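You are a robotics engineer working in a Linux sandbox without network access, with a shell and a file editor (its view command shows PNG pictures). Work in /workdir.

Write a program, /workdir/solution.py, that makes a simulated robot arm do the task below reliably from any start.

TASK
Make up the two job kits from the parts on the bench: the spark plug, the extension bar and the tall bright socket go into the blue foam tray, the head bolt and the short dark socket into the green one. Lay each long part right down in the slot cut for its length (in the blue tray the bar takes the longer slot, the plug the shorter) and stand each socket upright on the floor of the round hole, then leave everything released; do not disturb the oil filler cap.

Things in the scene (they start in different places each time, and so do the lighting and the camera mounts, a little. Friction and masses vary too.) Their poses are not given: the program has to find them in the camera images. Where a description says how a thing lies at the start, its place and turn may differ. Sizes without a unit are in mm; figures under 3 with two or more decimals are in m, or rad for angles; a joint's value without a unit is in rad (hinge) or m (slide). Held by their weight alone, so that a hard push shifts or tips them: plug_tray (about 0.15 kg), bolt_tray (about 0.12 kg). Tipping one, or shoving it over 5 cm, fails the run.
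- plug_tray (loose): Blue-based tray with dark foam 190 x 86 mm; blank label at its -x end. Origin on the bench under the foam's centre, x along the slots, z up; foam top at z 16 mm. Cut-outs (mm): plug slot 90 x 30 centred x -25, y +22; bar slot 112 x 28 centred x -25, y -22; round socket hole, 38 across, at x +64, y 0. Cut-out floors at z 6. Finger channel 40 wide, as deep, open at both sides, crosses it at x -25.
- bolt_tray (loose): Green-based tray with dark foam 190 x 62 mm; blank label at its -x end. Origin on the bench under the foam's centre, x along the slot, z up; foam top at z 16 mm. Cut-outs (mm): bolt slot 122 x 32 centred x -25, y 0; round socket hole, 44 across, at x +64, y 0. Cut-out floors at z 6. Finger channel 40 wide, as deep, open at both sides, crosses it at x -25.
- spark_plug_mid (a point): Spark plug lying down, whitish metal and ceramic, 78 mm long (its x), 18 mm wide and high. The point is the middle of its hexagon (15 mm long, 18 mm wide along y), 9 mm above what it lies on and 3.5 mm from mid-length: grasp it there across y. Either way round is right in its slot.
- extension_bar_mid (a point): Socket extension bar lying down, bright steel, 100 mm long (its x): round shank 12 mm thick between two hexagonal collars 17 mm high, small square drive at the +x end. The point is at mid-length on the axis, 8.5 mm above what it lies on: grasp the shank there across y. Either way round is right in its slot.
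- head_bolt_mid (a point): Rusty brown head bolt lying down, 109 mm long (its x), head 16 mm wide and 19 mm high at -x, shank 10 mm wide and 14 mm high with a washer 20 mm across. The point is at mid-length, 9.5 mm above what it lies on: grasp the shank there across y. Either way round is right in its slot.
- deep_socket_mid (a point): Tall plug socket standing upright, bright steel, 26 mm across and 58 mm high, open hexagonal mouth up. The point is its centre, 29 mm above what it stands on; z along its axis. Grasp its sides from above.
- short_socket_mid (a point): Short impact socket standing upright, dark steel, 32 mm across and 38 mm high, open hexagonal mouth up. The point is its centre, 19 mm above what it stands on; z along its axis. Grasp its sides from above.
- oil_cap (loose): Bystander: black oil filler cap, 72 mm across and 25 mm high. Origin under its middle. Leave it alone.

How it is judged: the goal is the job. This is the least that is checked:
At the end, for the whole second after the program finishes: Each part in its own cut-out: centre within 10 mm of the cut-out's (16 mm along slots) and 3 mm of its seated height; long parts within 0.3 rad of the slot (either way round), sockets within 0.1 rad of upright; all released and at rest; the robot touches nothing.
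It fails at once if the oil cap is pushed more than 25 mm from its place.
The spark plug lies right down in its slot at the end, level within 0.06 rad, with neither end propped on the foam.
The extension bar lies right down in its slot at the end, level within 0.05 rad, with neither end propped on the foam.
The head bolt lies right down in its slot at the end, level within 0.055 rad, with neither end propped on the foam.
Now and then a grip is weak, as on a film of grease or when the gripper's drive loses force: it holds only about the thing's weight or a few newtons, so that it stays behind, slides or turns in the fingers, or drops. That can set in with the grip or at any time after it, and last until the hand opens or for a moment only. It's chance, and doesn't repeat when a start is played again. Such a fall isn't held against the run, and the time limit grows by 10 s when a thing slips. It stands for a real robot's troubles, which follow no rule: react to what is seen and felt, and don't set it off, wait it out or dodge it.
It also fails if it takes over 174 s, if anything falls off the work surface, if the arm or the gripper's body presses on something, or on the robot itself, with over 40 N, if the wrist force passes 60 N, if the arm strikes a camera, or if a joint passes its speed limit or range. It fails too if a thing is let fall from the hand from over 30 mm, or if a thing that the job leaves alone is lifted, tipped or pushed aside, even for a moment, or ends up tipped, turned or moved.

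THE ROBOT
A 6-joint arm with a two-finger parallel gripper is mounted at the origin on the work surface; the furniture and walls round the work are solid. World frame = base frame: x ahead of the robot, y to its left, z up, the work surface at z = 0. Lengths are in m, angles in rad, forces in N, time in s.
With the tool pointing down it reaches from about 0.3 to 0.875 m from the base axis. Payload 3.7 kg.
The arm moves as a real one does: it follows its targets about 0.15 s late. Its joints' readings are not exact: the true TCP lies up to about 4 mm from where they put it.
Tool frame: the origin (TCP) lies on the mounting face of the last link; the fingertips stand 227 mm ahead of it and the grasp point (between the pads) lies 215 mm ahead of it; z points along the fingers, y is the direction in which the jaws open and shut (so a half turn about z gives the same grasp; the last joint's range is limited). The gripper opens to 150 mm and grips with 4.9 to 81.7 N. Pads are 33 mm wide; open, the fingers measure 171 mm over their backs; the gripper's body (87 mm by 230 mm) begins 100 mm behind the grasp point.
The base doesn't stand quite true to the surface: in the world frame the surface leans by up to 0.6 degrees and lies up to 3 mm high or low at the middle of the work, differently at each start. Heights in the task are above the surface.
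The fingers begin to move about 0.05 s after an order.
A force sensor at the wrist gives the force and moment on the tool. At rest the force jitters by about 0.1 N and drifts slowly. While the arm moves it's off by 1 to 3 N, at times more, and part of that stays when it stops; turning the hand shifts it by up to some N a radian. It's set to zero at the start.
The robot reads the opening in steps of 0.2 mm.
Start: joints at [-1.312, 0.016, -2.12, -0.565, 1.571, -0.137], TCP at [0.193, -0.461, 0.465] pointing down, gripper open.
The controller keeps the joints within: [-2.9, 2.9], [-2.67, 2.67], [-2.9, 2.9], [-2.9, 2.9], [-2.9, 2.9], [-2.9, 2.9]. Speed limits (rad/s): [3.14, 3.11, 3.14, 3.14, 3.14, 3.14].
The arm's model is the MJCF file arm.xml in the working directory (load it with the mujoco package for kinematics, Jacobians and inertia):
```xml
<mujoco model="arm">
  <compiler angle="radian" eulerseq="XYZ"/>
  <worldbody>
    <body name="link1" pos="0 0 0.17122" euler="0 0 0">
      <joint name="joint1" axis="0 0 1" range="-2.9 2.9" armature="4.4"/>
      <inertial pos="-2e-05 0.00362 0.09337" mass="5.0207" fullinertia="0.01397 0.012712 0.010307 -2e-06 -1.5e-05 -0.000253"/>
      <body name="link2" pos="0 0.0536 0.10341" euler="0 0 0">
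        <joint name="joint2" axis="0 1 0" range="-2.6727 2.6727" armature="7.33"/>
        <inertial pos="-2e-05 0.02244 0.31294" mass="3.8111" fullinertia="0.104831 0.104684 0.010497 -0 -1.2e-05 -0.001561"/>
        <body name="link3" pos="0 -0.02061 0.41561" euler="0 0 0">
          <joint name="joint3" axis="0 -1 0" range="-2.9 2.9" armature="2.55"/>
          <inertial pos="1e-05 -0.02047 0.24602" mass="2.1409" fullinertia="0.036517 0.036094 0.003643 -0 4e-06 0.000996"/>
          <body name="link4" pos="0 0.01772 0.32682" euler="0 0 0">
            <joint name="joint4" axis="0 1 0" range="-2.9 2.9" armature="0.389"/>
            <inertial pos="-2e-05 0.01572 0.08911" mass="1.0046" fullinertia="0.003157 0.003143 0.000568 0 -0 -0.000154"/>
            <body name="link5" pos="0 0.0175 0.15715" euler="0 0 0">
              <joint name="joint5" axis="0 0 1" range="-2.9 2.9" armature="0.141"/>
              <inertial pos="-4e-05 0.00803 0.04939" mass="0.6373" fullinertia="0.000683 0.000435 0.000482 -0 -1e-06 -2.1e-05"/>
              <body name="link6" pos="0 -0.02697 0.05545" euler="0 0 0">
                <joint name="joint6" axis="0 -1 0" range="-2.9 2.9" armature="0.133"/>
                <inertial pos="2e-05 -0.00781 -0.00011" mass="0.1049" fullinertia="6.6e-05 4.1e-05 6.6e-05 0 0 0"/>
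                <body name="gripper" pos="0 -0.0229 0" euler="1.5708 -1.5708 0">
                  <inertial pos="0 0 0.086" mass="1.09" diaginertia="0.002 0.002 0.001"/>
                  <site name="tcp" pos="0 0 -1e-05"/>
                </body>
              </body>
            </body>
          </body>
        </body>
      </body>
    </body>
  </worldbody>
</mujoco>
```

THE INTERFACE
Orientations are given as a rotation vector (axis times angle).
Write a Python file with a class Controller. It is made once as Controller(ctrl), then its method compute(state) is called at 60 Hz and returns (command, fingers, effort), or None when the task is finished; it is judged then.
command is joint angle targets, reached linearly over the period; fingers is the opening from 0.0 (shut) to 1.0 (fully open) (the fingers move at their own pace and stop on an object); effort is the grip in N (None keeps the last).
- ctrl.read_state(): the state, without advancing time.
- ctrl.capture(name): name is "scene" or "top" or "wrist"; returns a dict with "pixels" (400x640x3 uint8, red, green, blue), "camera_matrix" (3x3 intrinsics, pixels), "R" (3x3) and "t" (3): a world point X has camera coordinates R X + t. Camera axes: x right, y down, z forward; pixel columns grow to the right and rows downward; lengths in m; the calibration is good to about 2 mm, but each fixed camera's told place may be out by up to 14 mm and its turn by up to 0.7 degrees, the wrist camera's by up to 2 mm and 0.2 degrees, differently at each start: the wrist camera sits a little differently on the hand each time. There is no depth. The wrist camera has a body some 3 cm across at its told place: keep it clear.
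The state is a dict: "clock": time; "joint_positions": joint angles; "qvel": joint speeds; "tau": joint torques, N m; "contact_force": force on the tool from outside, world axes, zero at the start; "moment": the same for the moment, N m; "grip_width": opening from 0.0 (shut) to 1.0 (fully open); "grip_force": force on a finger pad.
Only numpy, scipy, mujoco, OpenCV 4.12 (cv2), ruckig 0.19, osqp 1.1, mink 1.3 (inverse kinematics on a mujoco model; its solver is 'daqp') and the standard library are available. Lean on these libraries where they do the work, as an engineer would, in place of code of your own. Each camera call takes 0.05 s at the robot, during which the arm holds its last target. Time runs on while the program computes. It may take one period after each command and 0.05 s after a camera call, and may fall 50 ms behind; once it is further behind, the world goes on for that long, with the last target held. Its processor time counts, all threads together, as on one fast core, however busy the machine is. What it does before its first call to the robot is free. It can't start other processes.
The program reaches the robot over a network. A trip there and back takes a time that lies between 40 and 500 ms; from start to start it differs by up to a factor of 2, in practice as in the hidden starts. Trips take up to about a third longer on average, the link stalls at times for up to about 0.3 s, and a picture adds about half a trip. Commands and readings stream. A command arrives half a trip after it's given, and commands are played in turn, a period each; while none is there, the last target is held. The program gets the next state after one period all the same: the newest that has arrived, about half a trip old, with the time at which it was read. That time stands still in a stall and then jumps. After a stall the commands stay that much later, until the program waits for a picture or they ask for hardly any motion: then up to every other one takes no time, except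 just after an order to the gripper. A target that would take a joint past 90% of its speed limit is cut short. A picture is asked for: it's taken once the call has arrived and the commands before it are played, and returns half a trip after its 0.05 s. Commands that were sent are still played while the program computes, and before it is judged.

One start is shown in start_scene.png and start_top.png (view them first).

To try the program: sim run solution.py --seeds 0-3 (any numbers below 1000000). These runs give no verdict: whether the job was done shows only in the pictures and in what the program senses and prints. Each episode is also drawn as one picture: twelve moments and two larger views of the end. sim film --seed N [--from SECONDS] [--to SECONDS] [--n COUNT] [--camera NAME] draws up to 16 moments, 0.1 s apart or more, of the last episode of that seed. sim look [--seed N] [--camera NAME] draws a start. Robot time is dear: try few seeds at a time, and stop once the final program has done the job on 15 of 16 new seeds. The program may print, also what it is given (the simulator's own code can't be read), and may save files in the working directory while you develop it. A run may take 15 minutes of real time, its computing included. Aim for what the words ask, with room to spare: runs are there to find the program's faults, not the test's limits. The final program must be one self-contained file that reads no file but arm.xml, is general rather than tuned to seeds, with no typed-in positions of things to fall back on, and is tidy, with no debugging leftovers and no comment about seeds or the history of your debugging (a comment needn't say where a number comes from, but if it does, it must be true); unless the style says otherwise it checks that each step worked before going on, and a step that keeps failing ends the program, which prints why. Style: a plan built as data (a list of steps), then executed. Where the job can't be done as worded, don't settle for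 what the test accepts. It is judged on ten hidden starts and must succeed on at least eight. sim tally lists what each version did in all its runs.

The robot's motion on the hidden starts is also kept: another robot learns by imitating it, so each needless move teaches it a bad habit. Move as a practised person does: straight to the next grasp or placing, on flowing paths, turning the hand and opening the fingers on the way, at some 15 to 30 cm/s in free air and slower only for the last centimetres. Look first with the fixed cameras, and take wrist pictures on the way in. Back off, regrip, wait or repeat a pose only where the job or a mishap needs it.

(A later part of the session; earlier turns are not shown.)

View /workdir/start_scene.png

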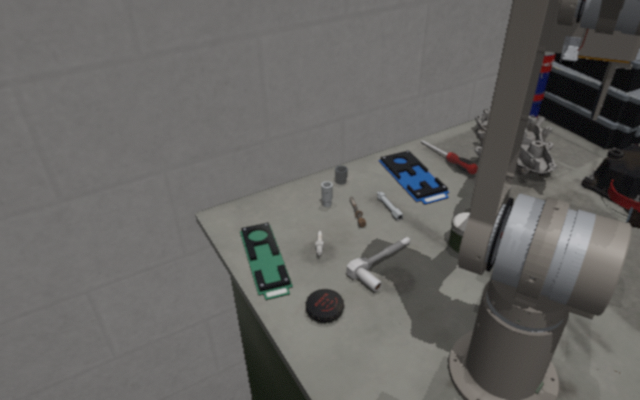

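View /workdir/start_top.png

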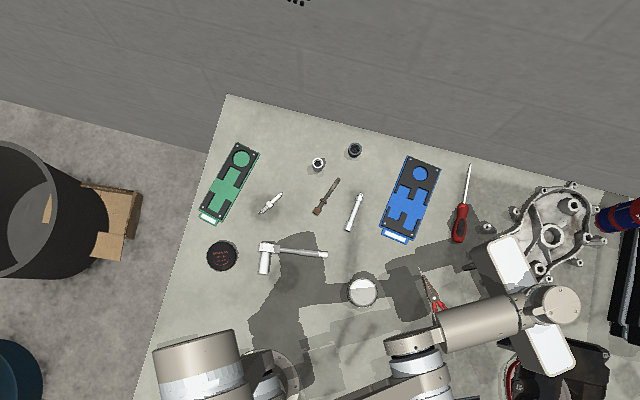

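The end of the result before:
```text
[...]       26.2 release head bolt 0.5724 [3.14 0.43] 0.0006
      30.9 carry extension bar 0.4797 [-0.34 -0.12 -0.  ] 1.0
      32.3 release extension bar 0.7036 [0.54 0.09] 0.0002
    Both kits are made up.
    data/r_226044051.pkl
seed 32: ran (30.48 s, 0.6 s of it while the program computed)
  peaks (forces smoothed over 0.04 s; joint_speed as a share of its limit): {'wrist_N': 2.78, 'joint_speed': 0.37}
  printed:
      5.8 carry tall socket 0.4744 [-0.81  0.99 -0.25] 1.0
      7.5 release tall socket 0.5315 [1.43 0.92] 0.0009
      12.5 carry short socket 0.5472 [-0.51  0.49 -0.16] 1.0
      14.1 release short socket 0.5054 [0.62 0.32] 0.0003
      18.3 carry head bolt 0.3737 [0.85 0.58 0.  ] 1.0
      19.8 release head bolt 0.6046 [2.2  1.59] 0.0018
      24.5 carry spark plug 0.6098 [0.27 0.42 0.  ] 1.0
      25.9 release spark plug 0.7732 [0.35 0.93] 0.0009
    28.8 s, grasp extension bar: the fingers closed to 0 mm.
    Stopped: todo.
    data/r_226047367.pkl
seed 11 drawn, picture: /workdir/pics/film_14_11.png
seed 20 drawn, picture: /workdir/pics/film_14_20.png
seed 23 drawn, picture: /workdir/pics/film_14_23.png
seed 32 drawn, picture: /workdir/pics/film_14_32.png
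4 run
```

```bash
cd /workdir; python dev/show.py data/r_226048546.pkl; cp m.png a.png; cp m2.png a2.png; python dev/show.py data/r_226044051.pkl; cp m.png b.png;  python dev/show.py data/r_226047367.pkl -v; sim film --seed 32 --from 26.8 --to 29 --n 8 --camera wrist
```

View /workdir/a.png

View /workdir/a2.png

View /workdir/b.png

View /workdir/m.png

```text
2 ('approach', 'tall socket') blue tray [ 391.5 -361.2   -1.1] -0.568 62 0.9
3 ('carry', 'tall socket') blue tray [ 390.8 -360.6    1.2] -0.573 56 1.2
6 ('carry', 'short socket') green tray [478.6  38.6   0.8] -0.468 53 1.1
8 ('approach', 'head bolt') green tray [478.3  38.4   0.3] -0.472 72 0.5
9 ('carry', 'head bolt') green tray [479.1  38.9   0.8] -0.471 81 0.6
10 ('release', 'head bolt') green tray [479.1  37.6   1.2] -0.468 54 0.6
11 ('approach', 'spark plug') green tray [479.1  37.2   0.8] -0.469 57 0.6
12 ('carry', 'spark plug') blue tray [ 390.5 -361.1   -0.7] -0.574 107 0.4
13 ('release', 'spark plug') blue tray [ 391.3 -360.6    0.2] -0.574 78 0.3
14 ('approach', 'extension bar') blue tray [ 390.7 -359.7    0.8] -0.575 117 0.4
picture: /workdir/pics/part_0_32.png
```

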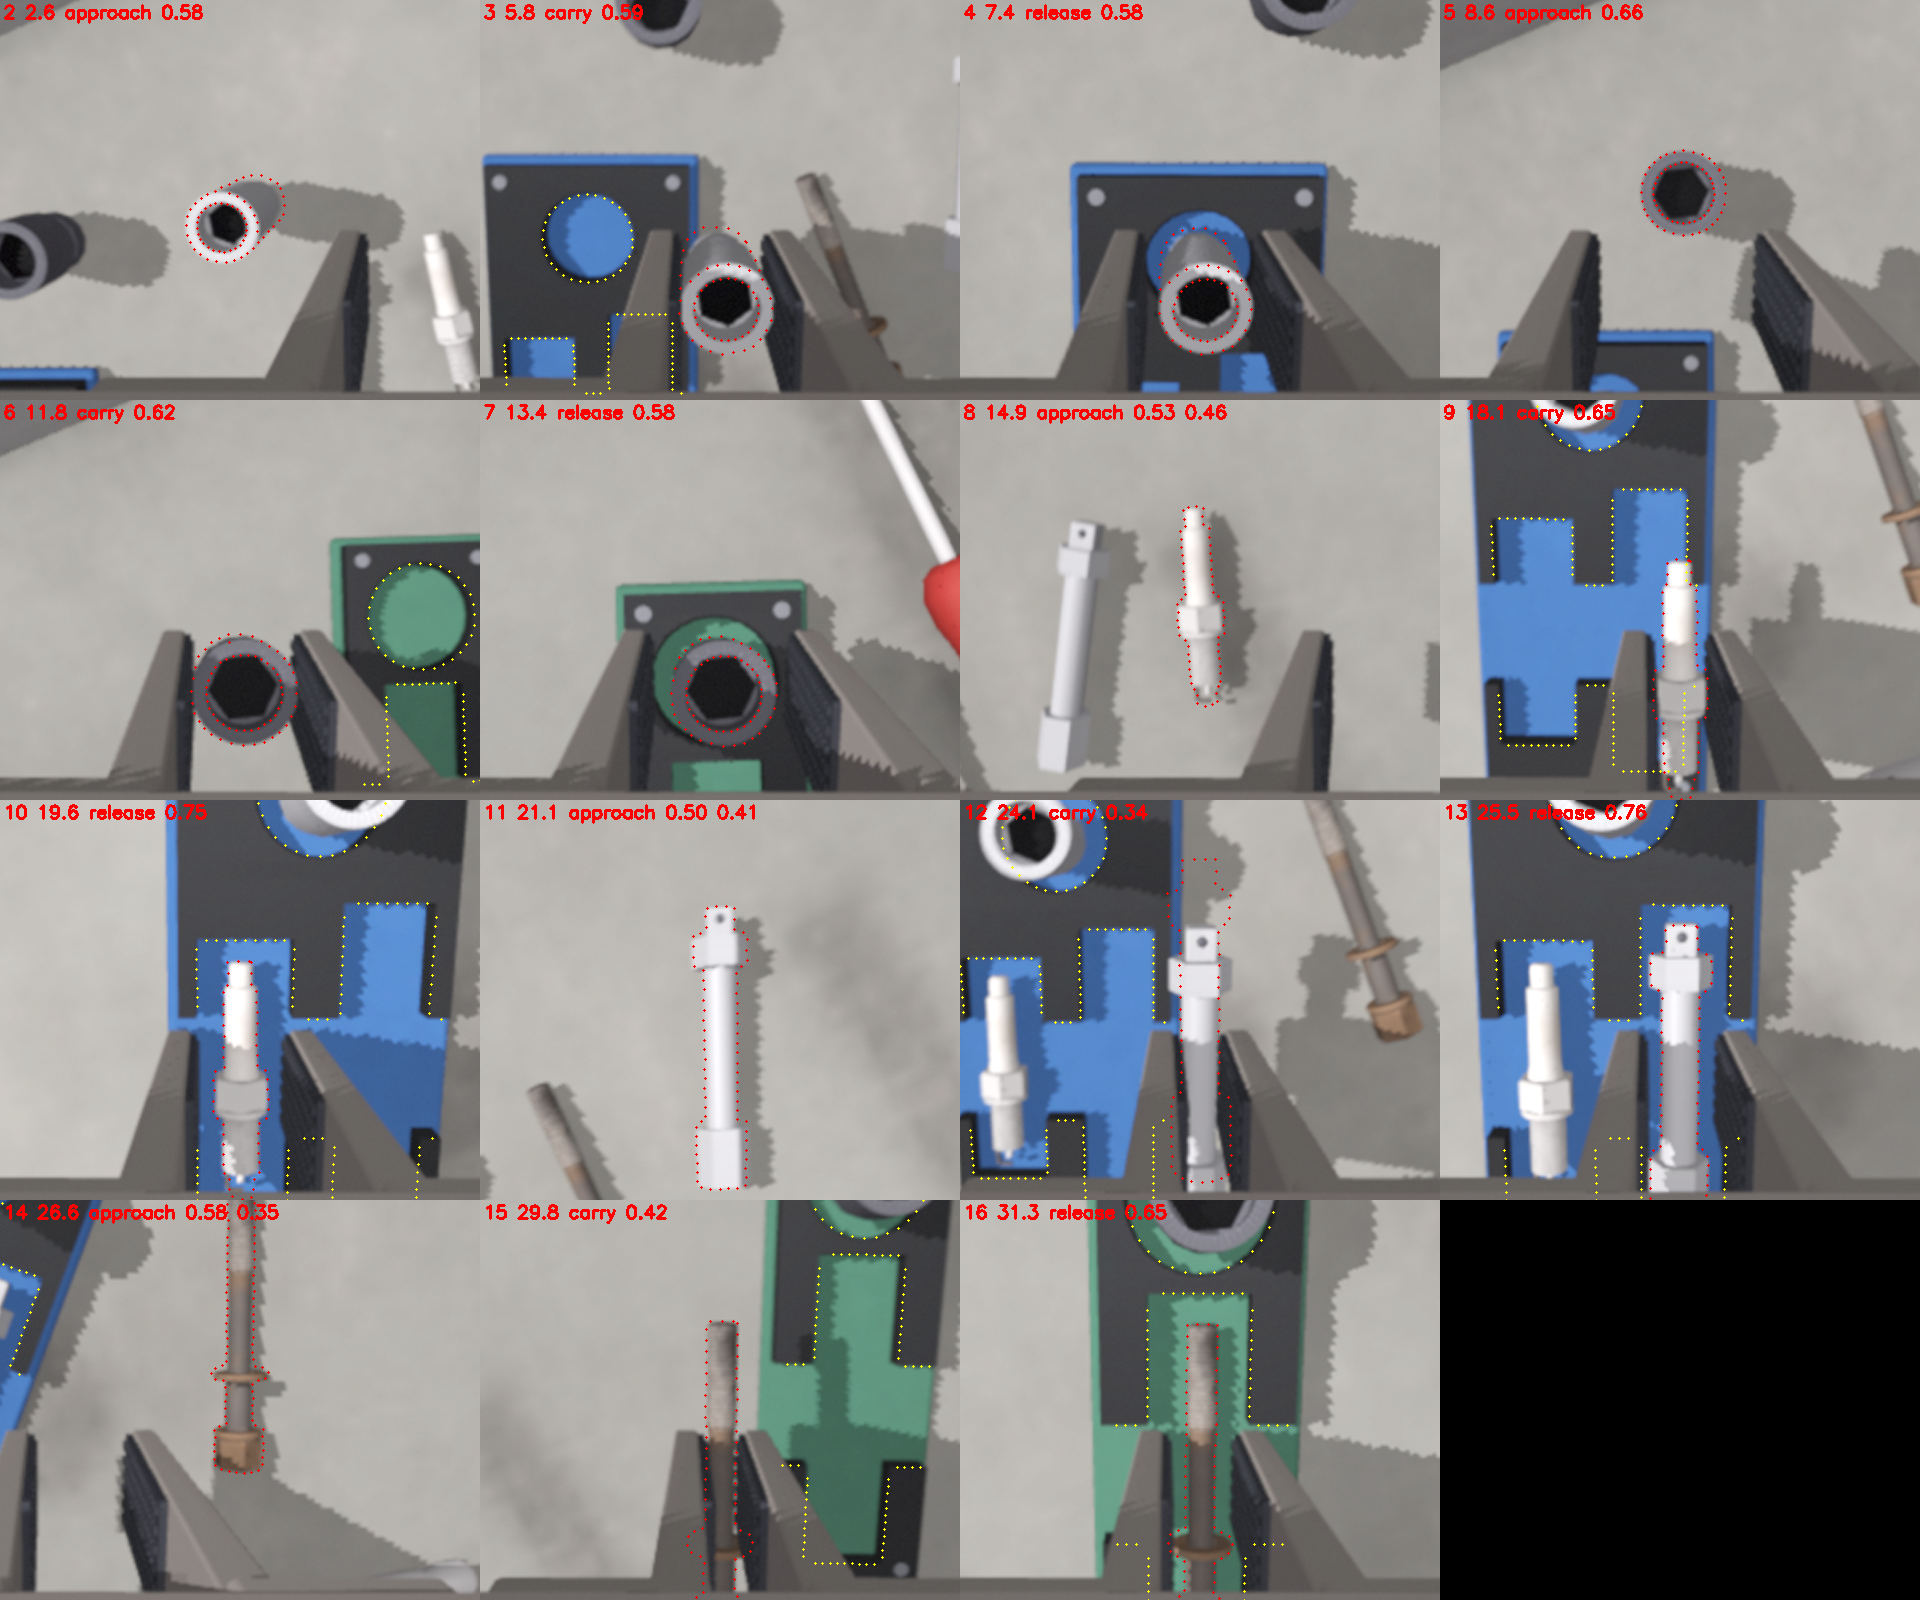

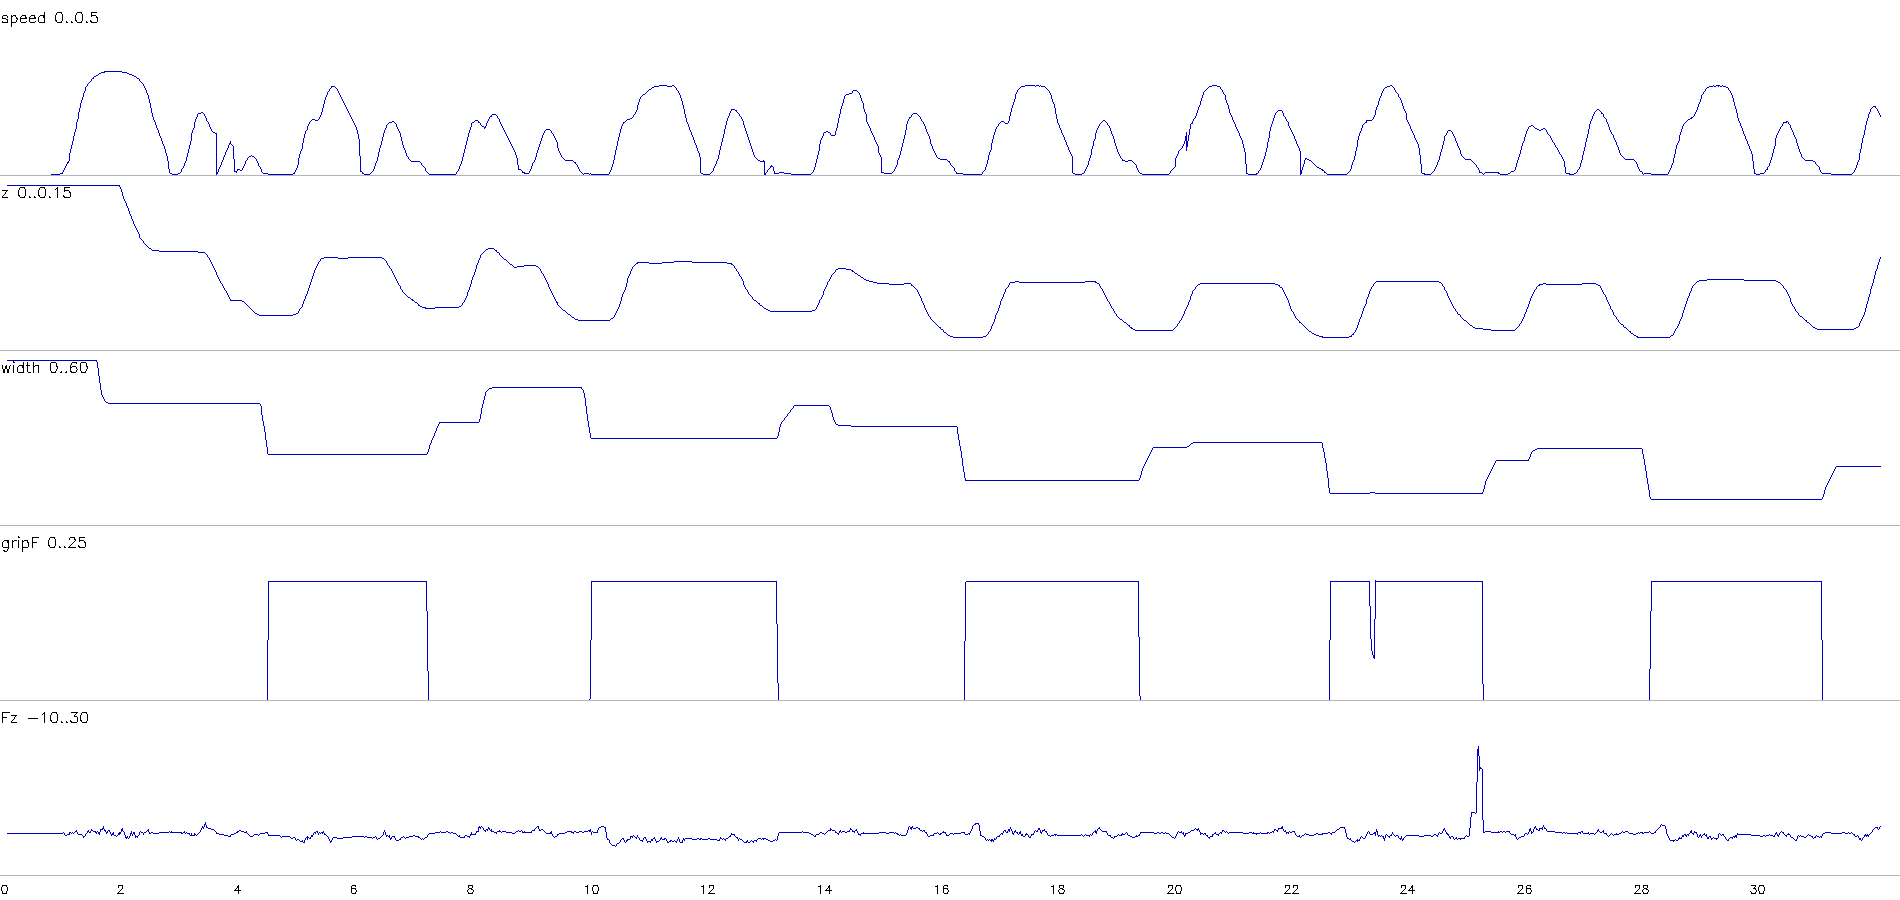

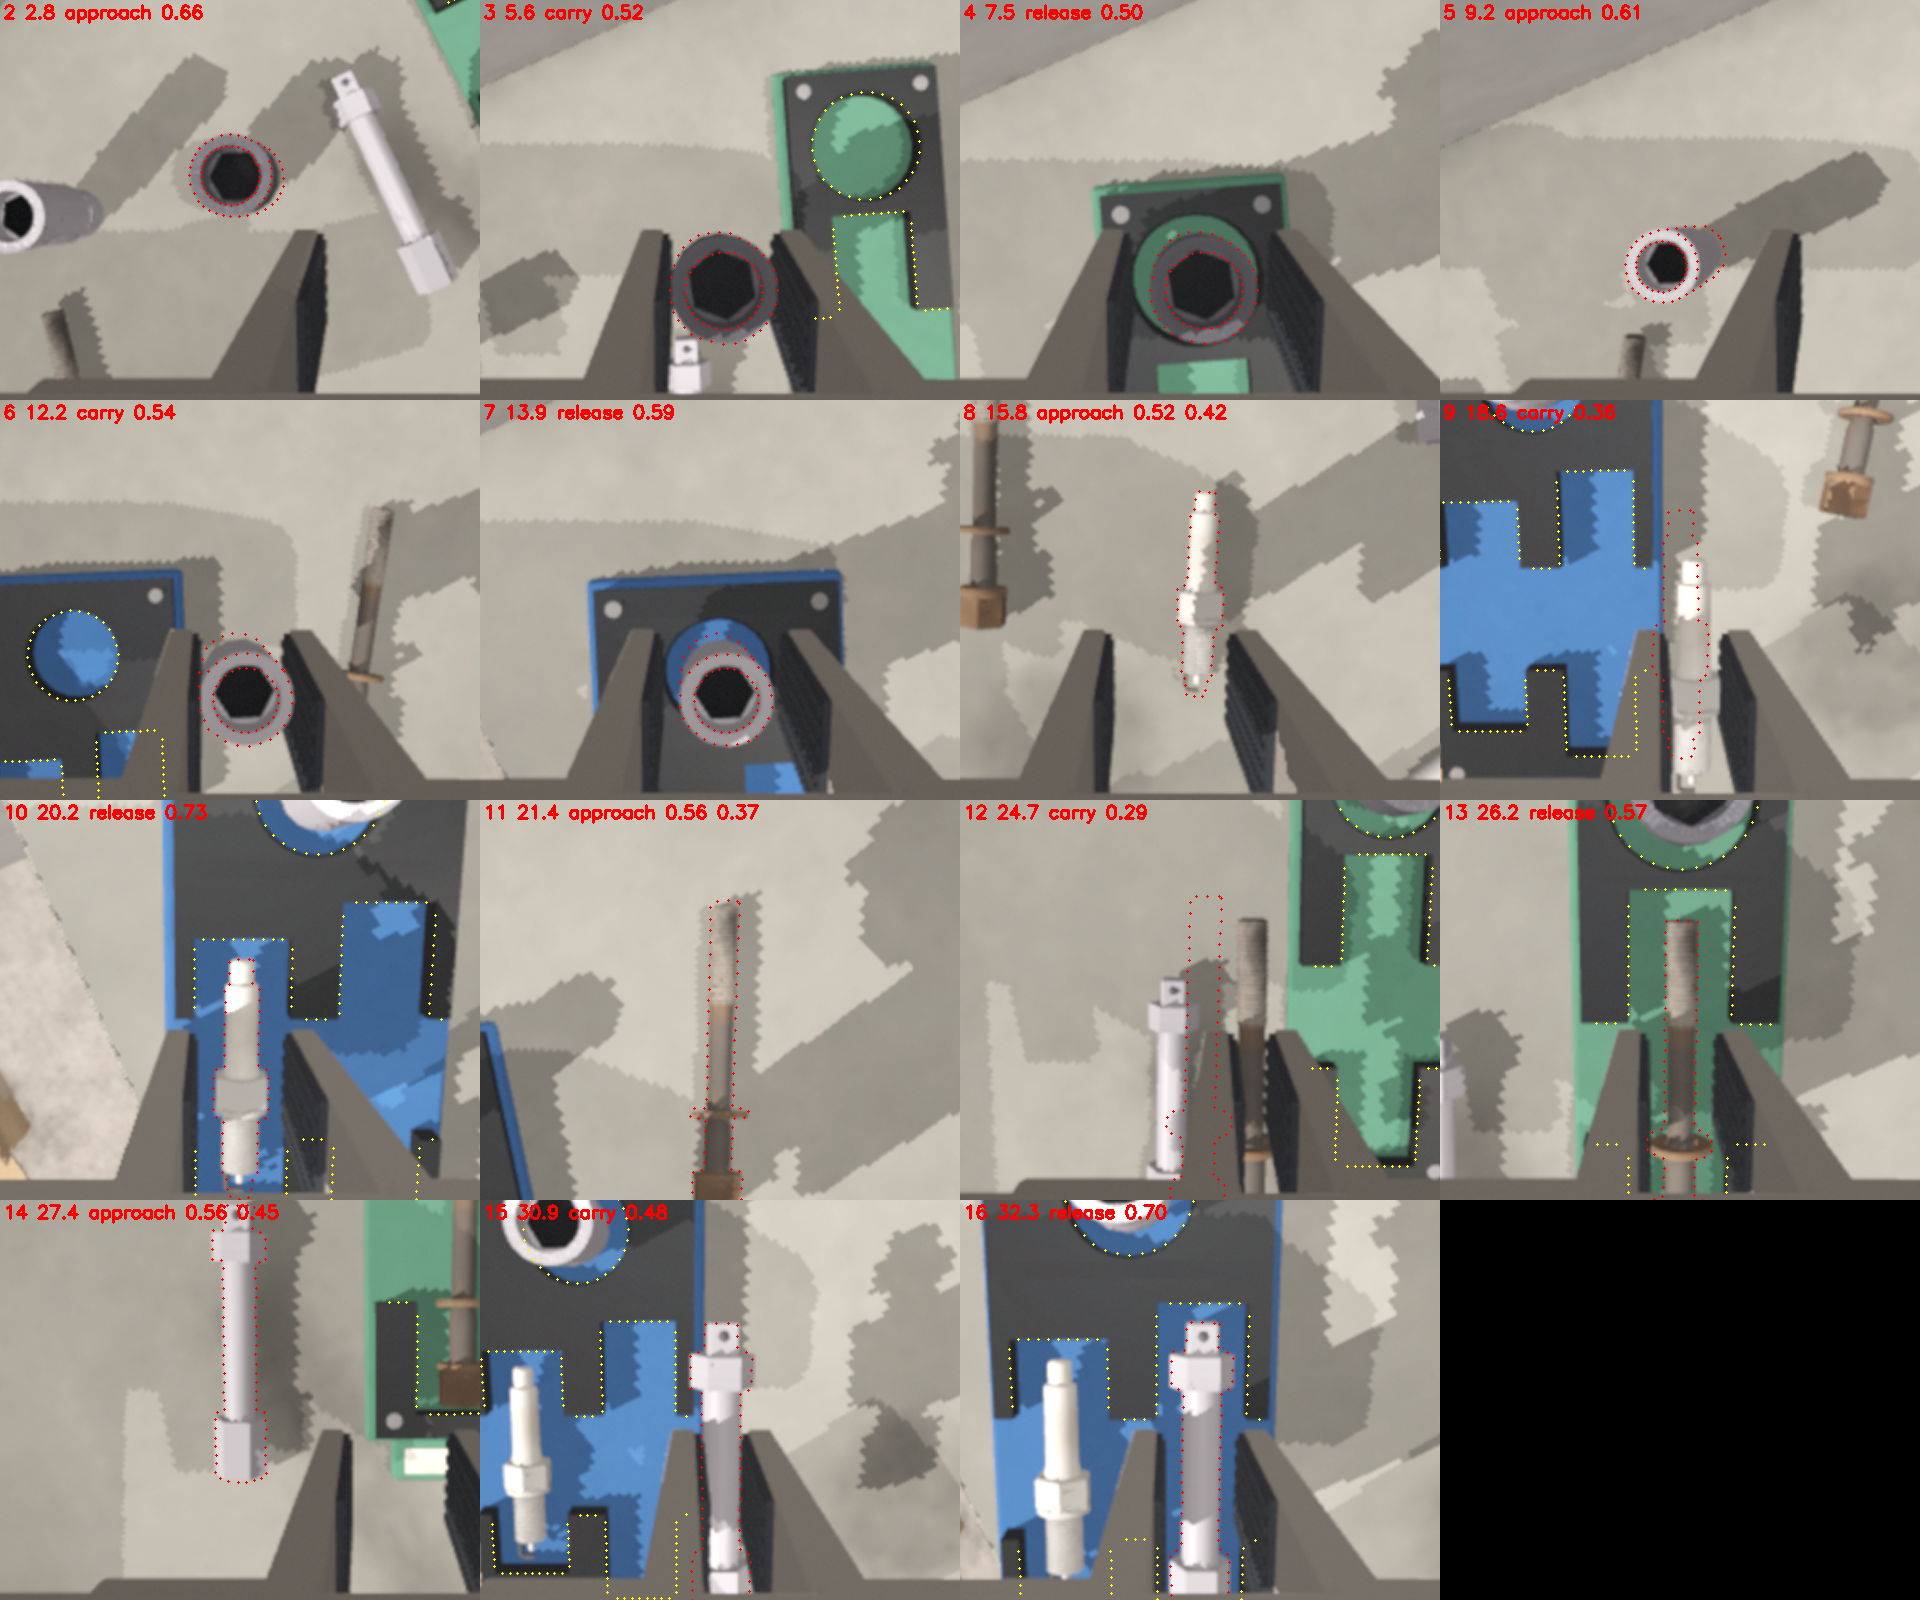

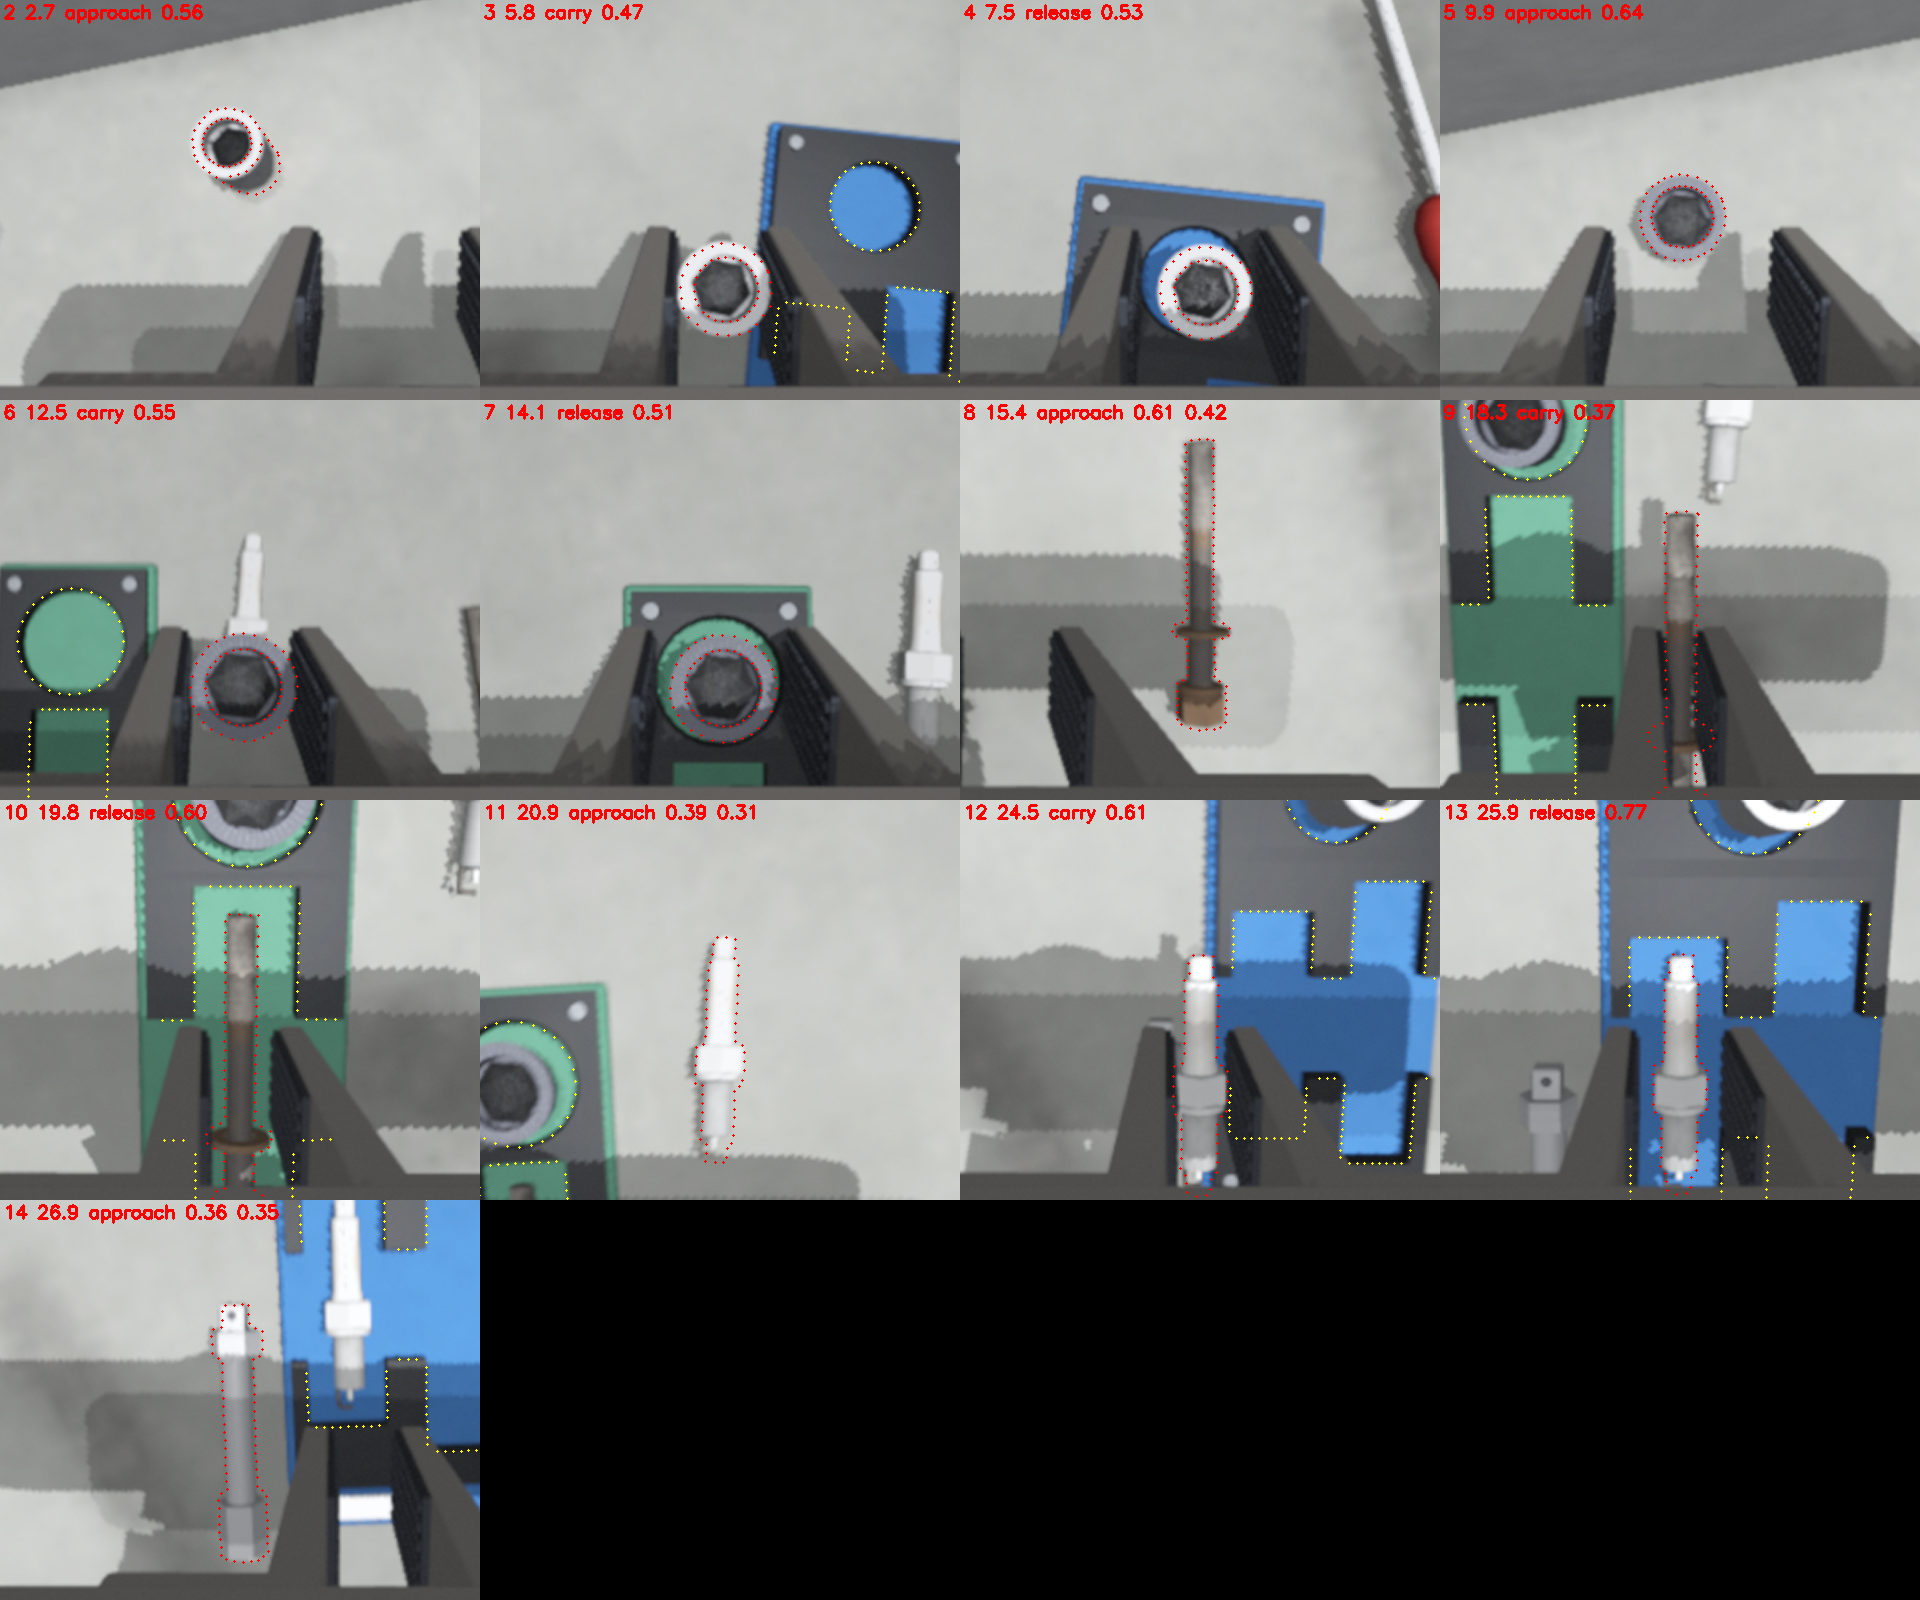

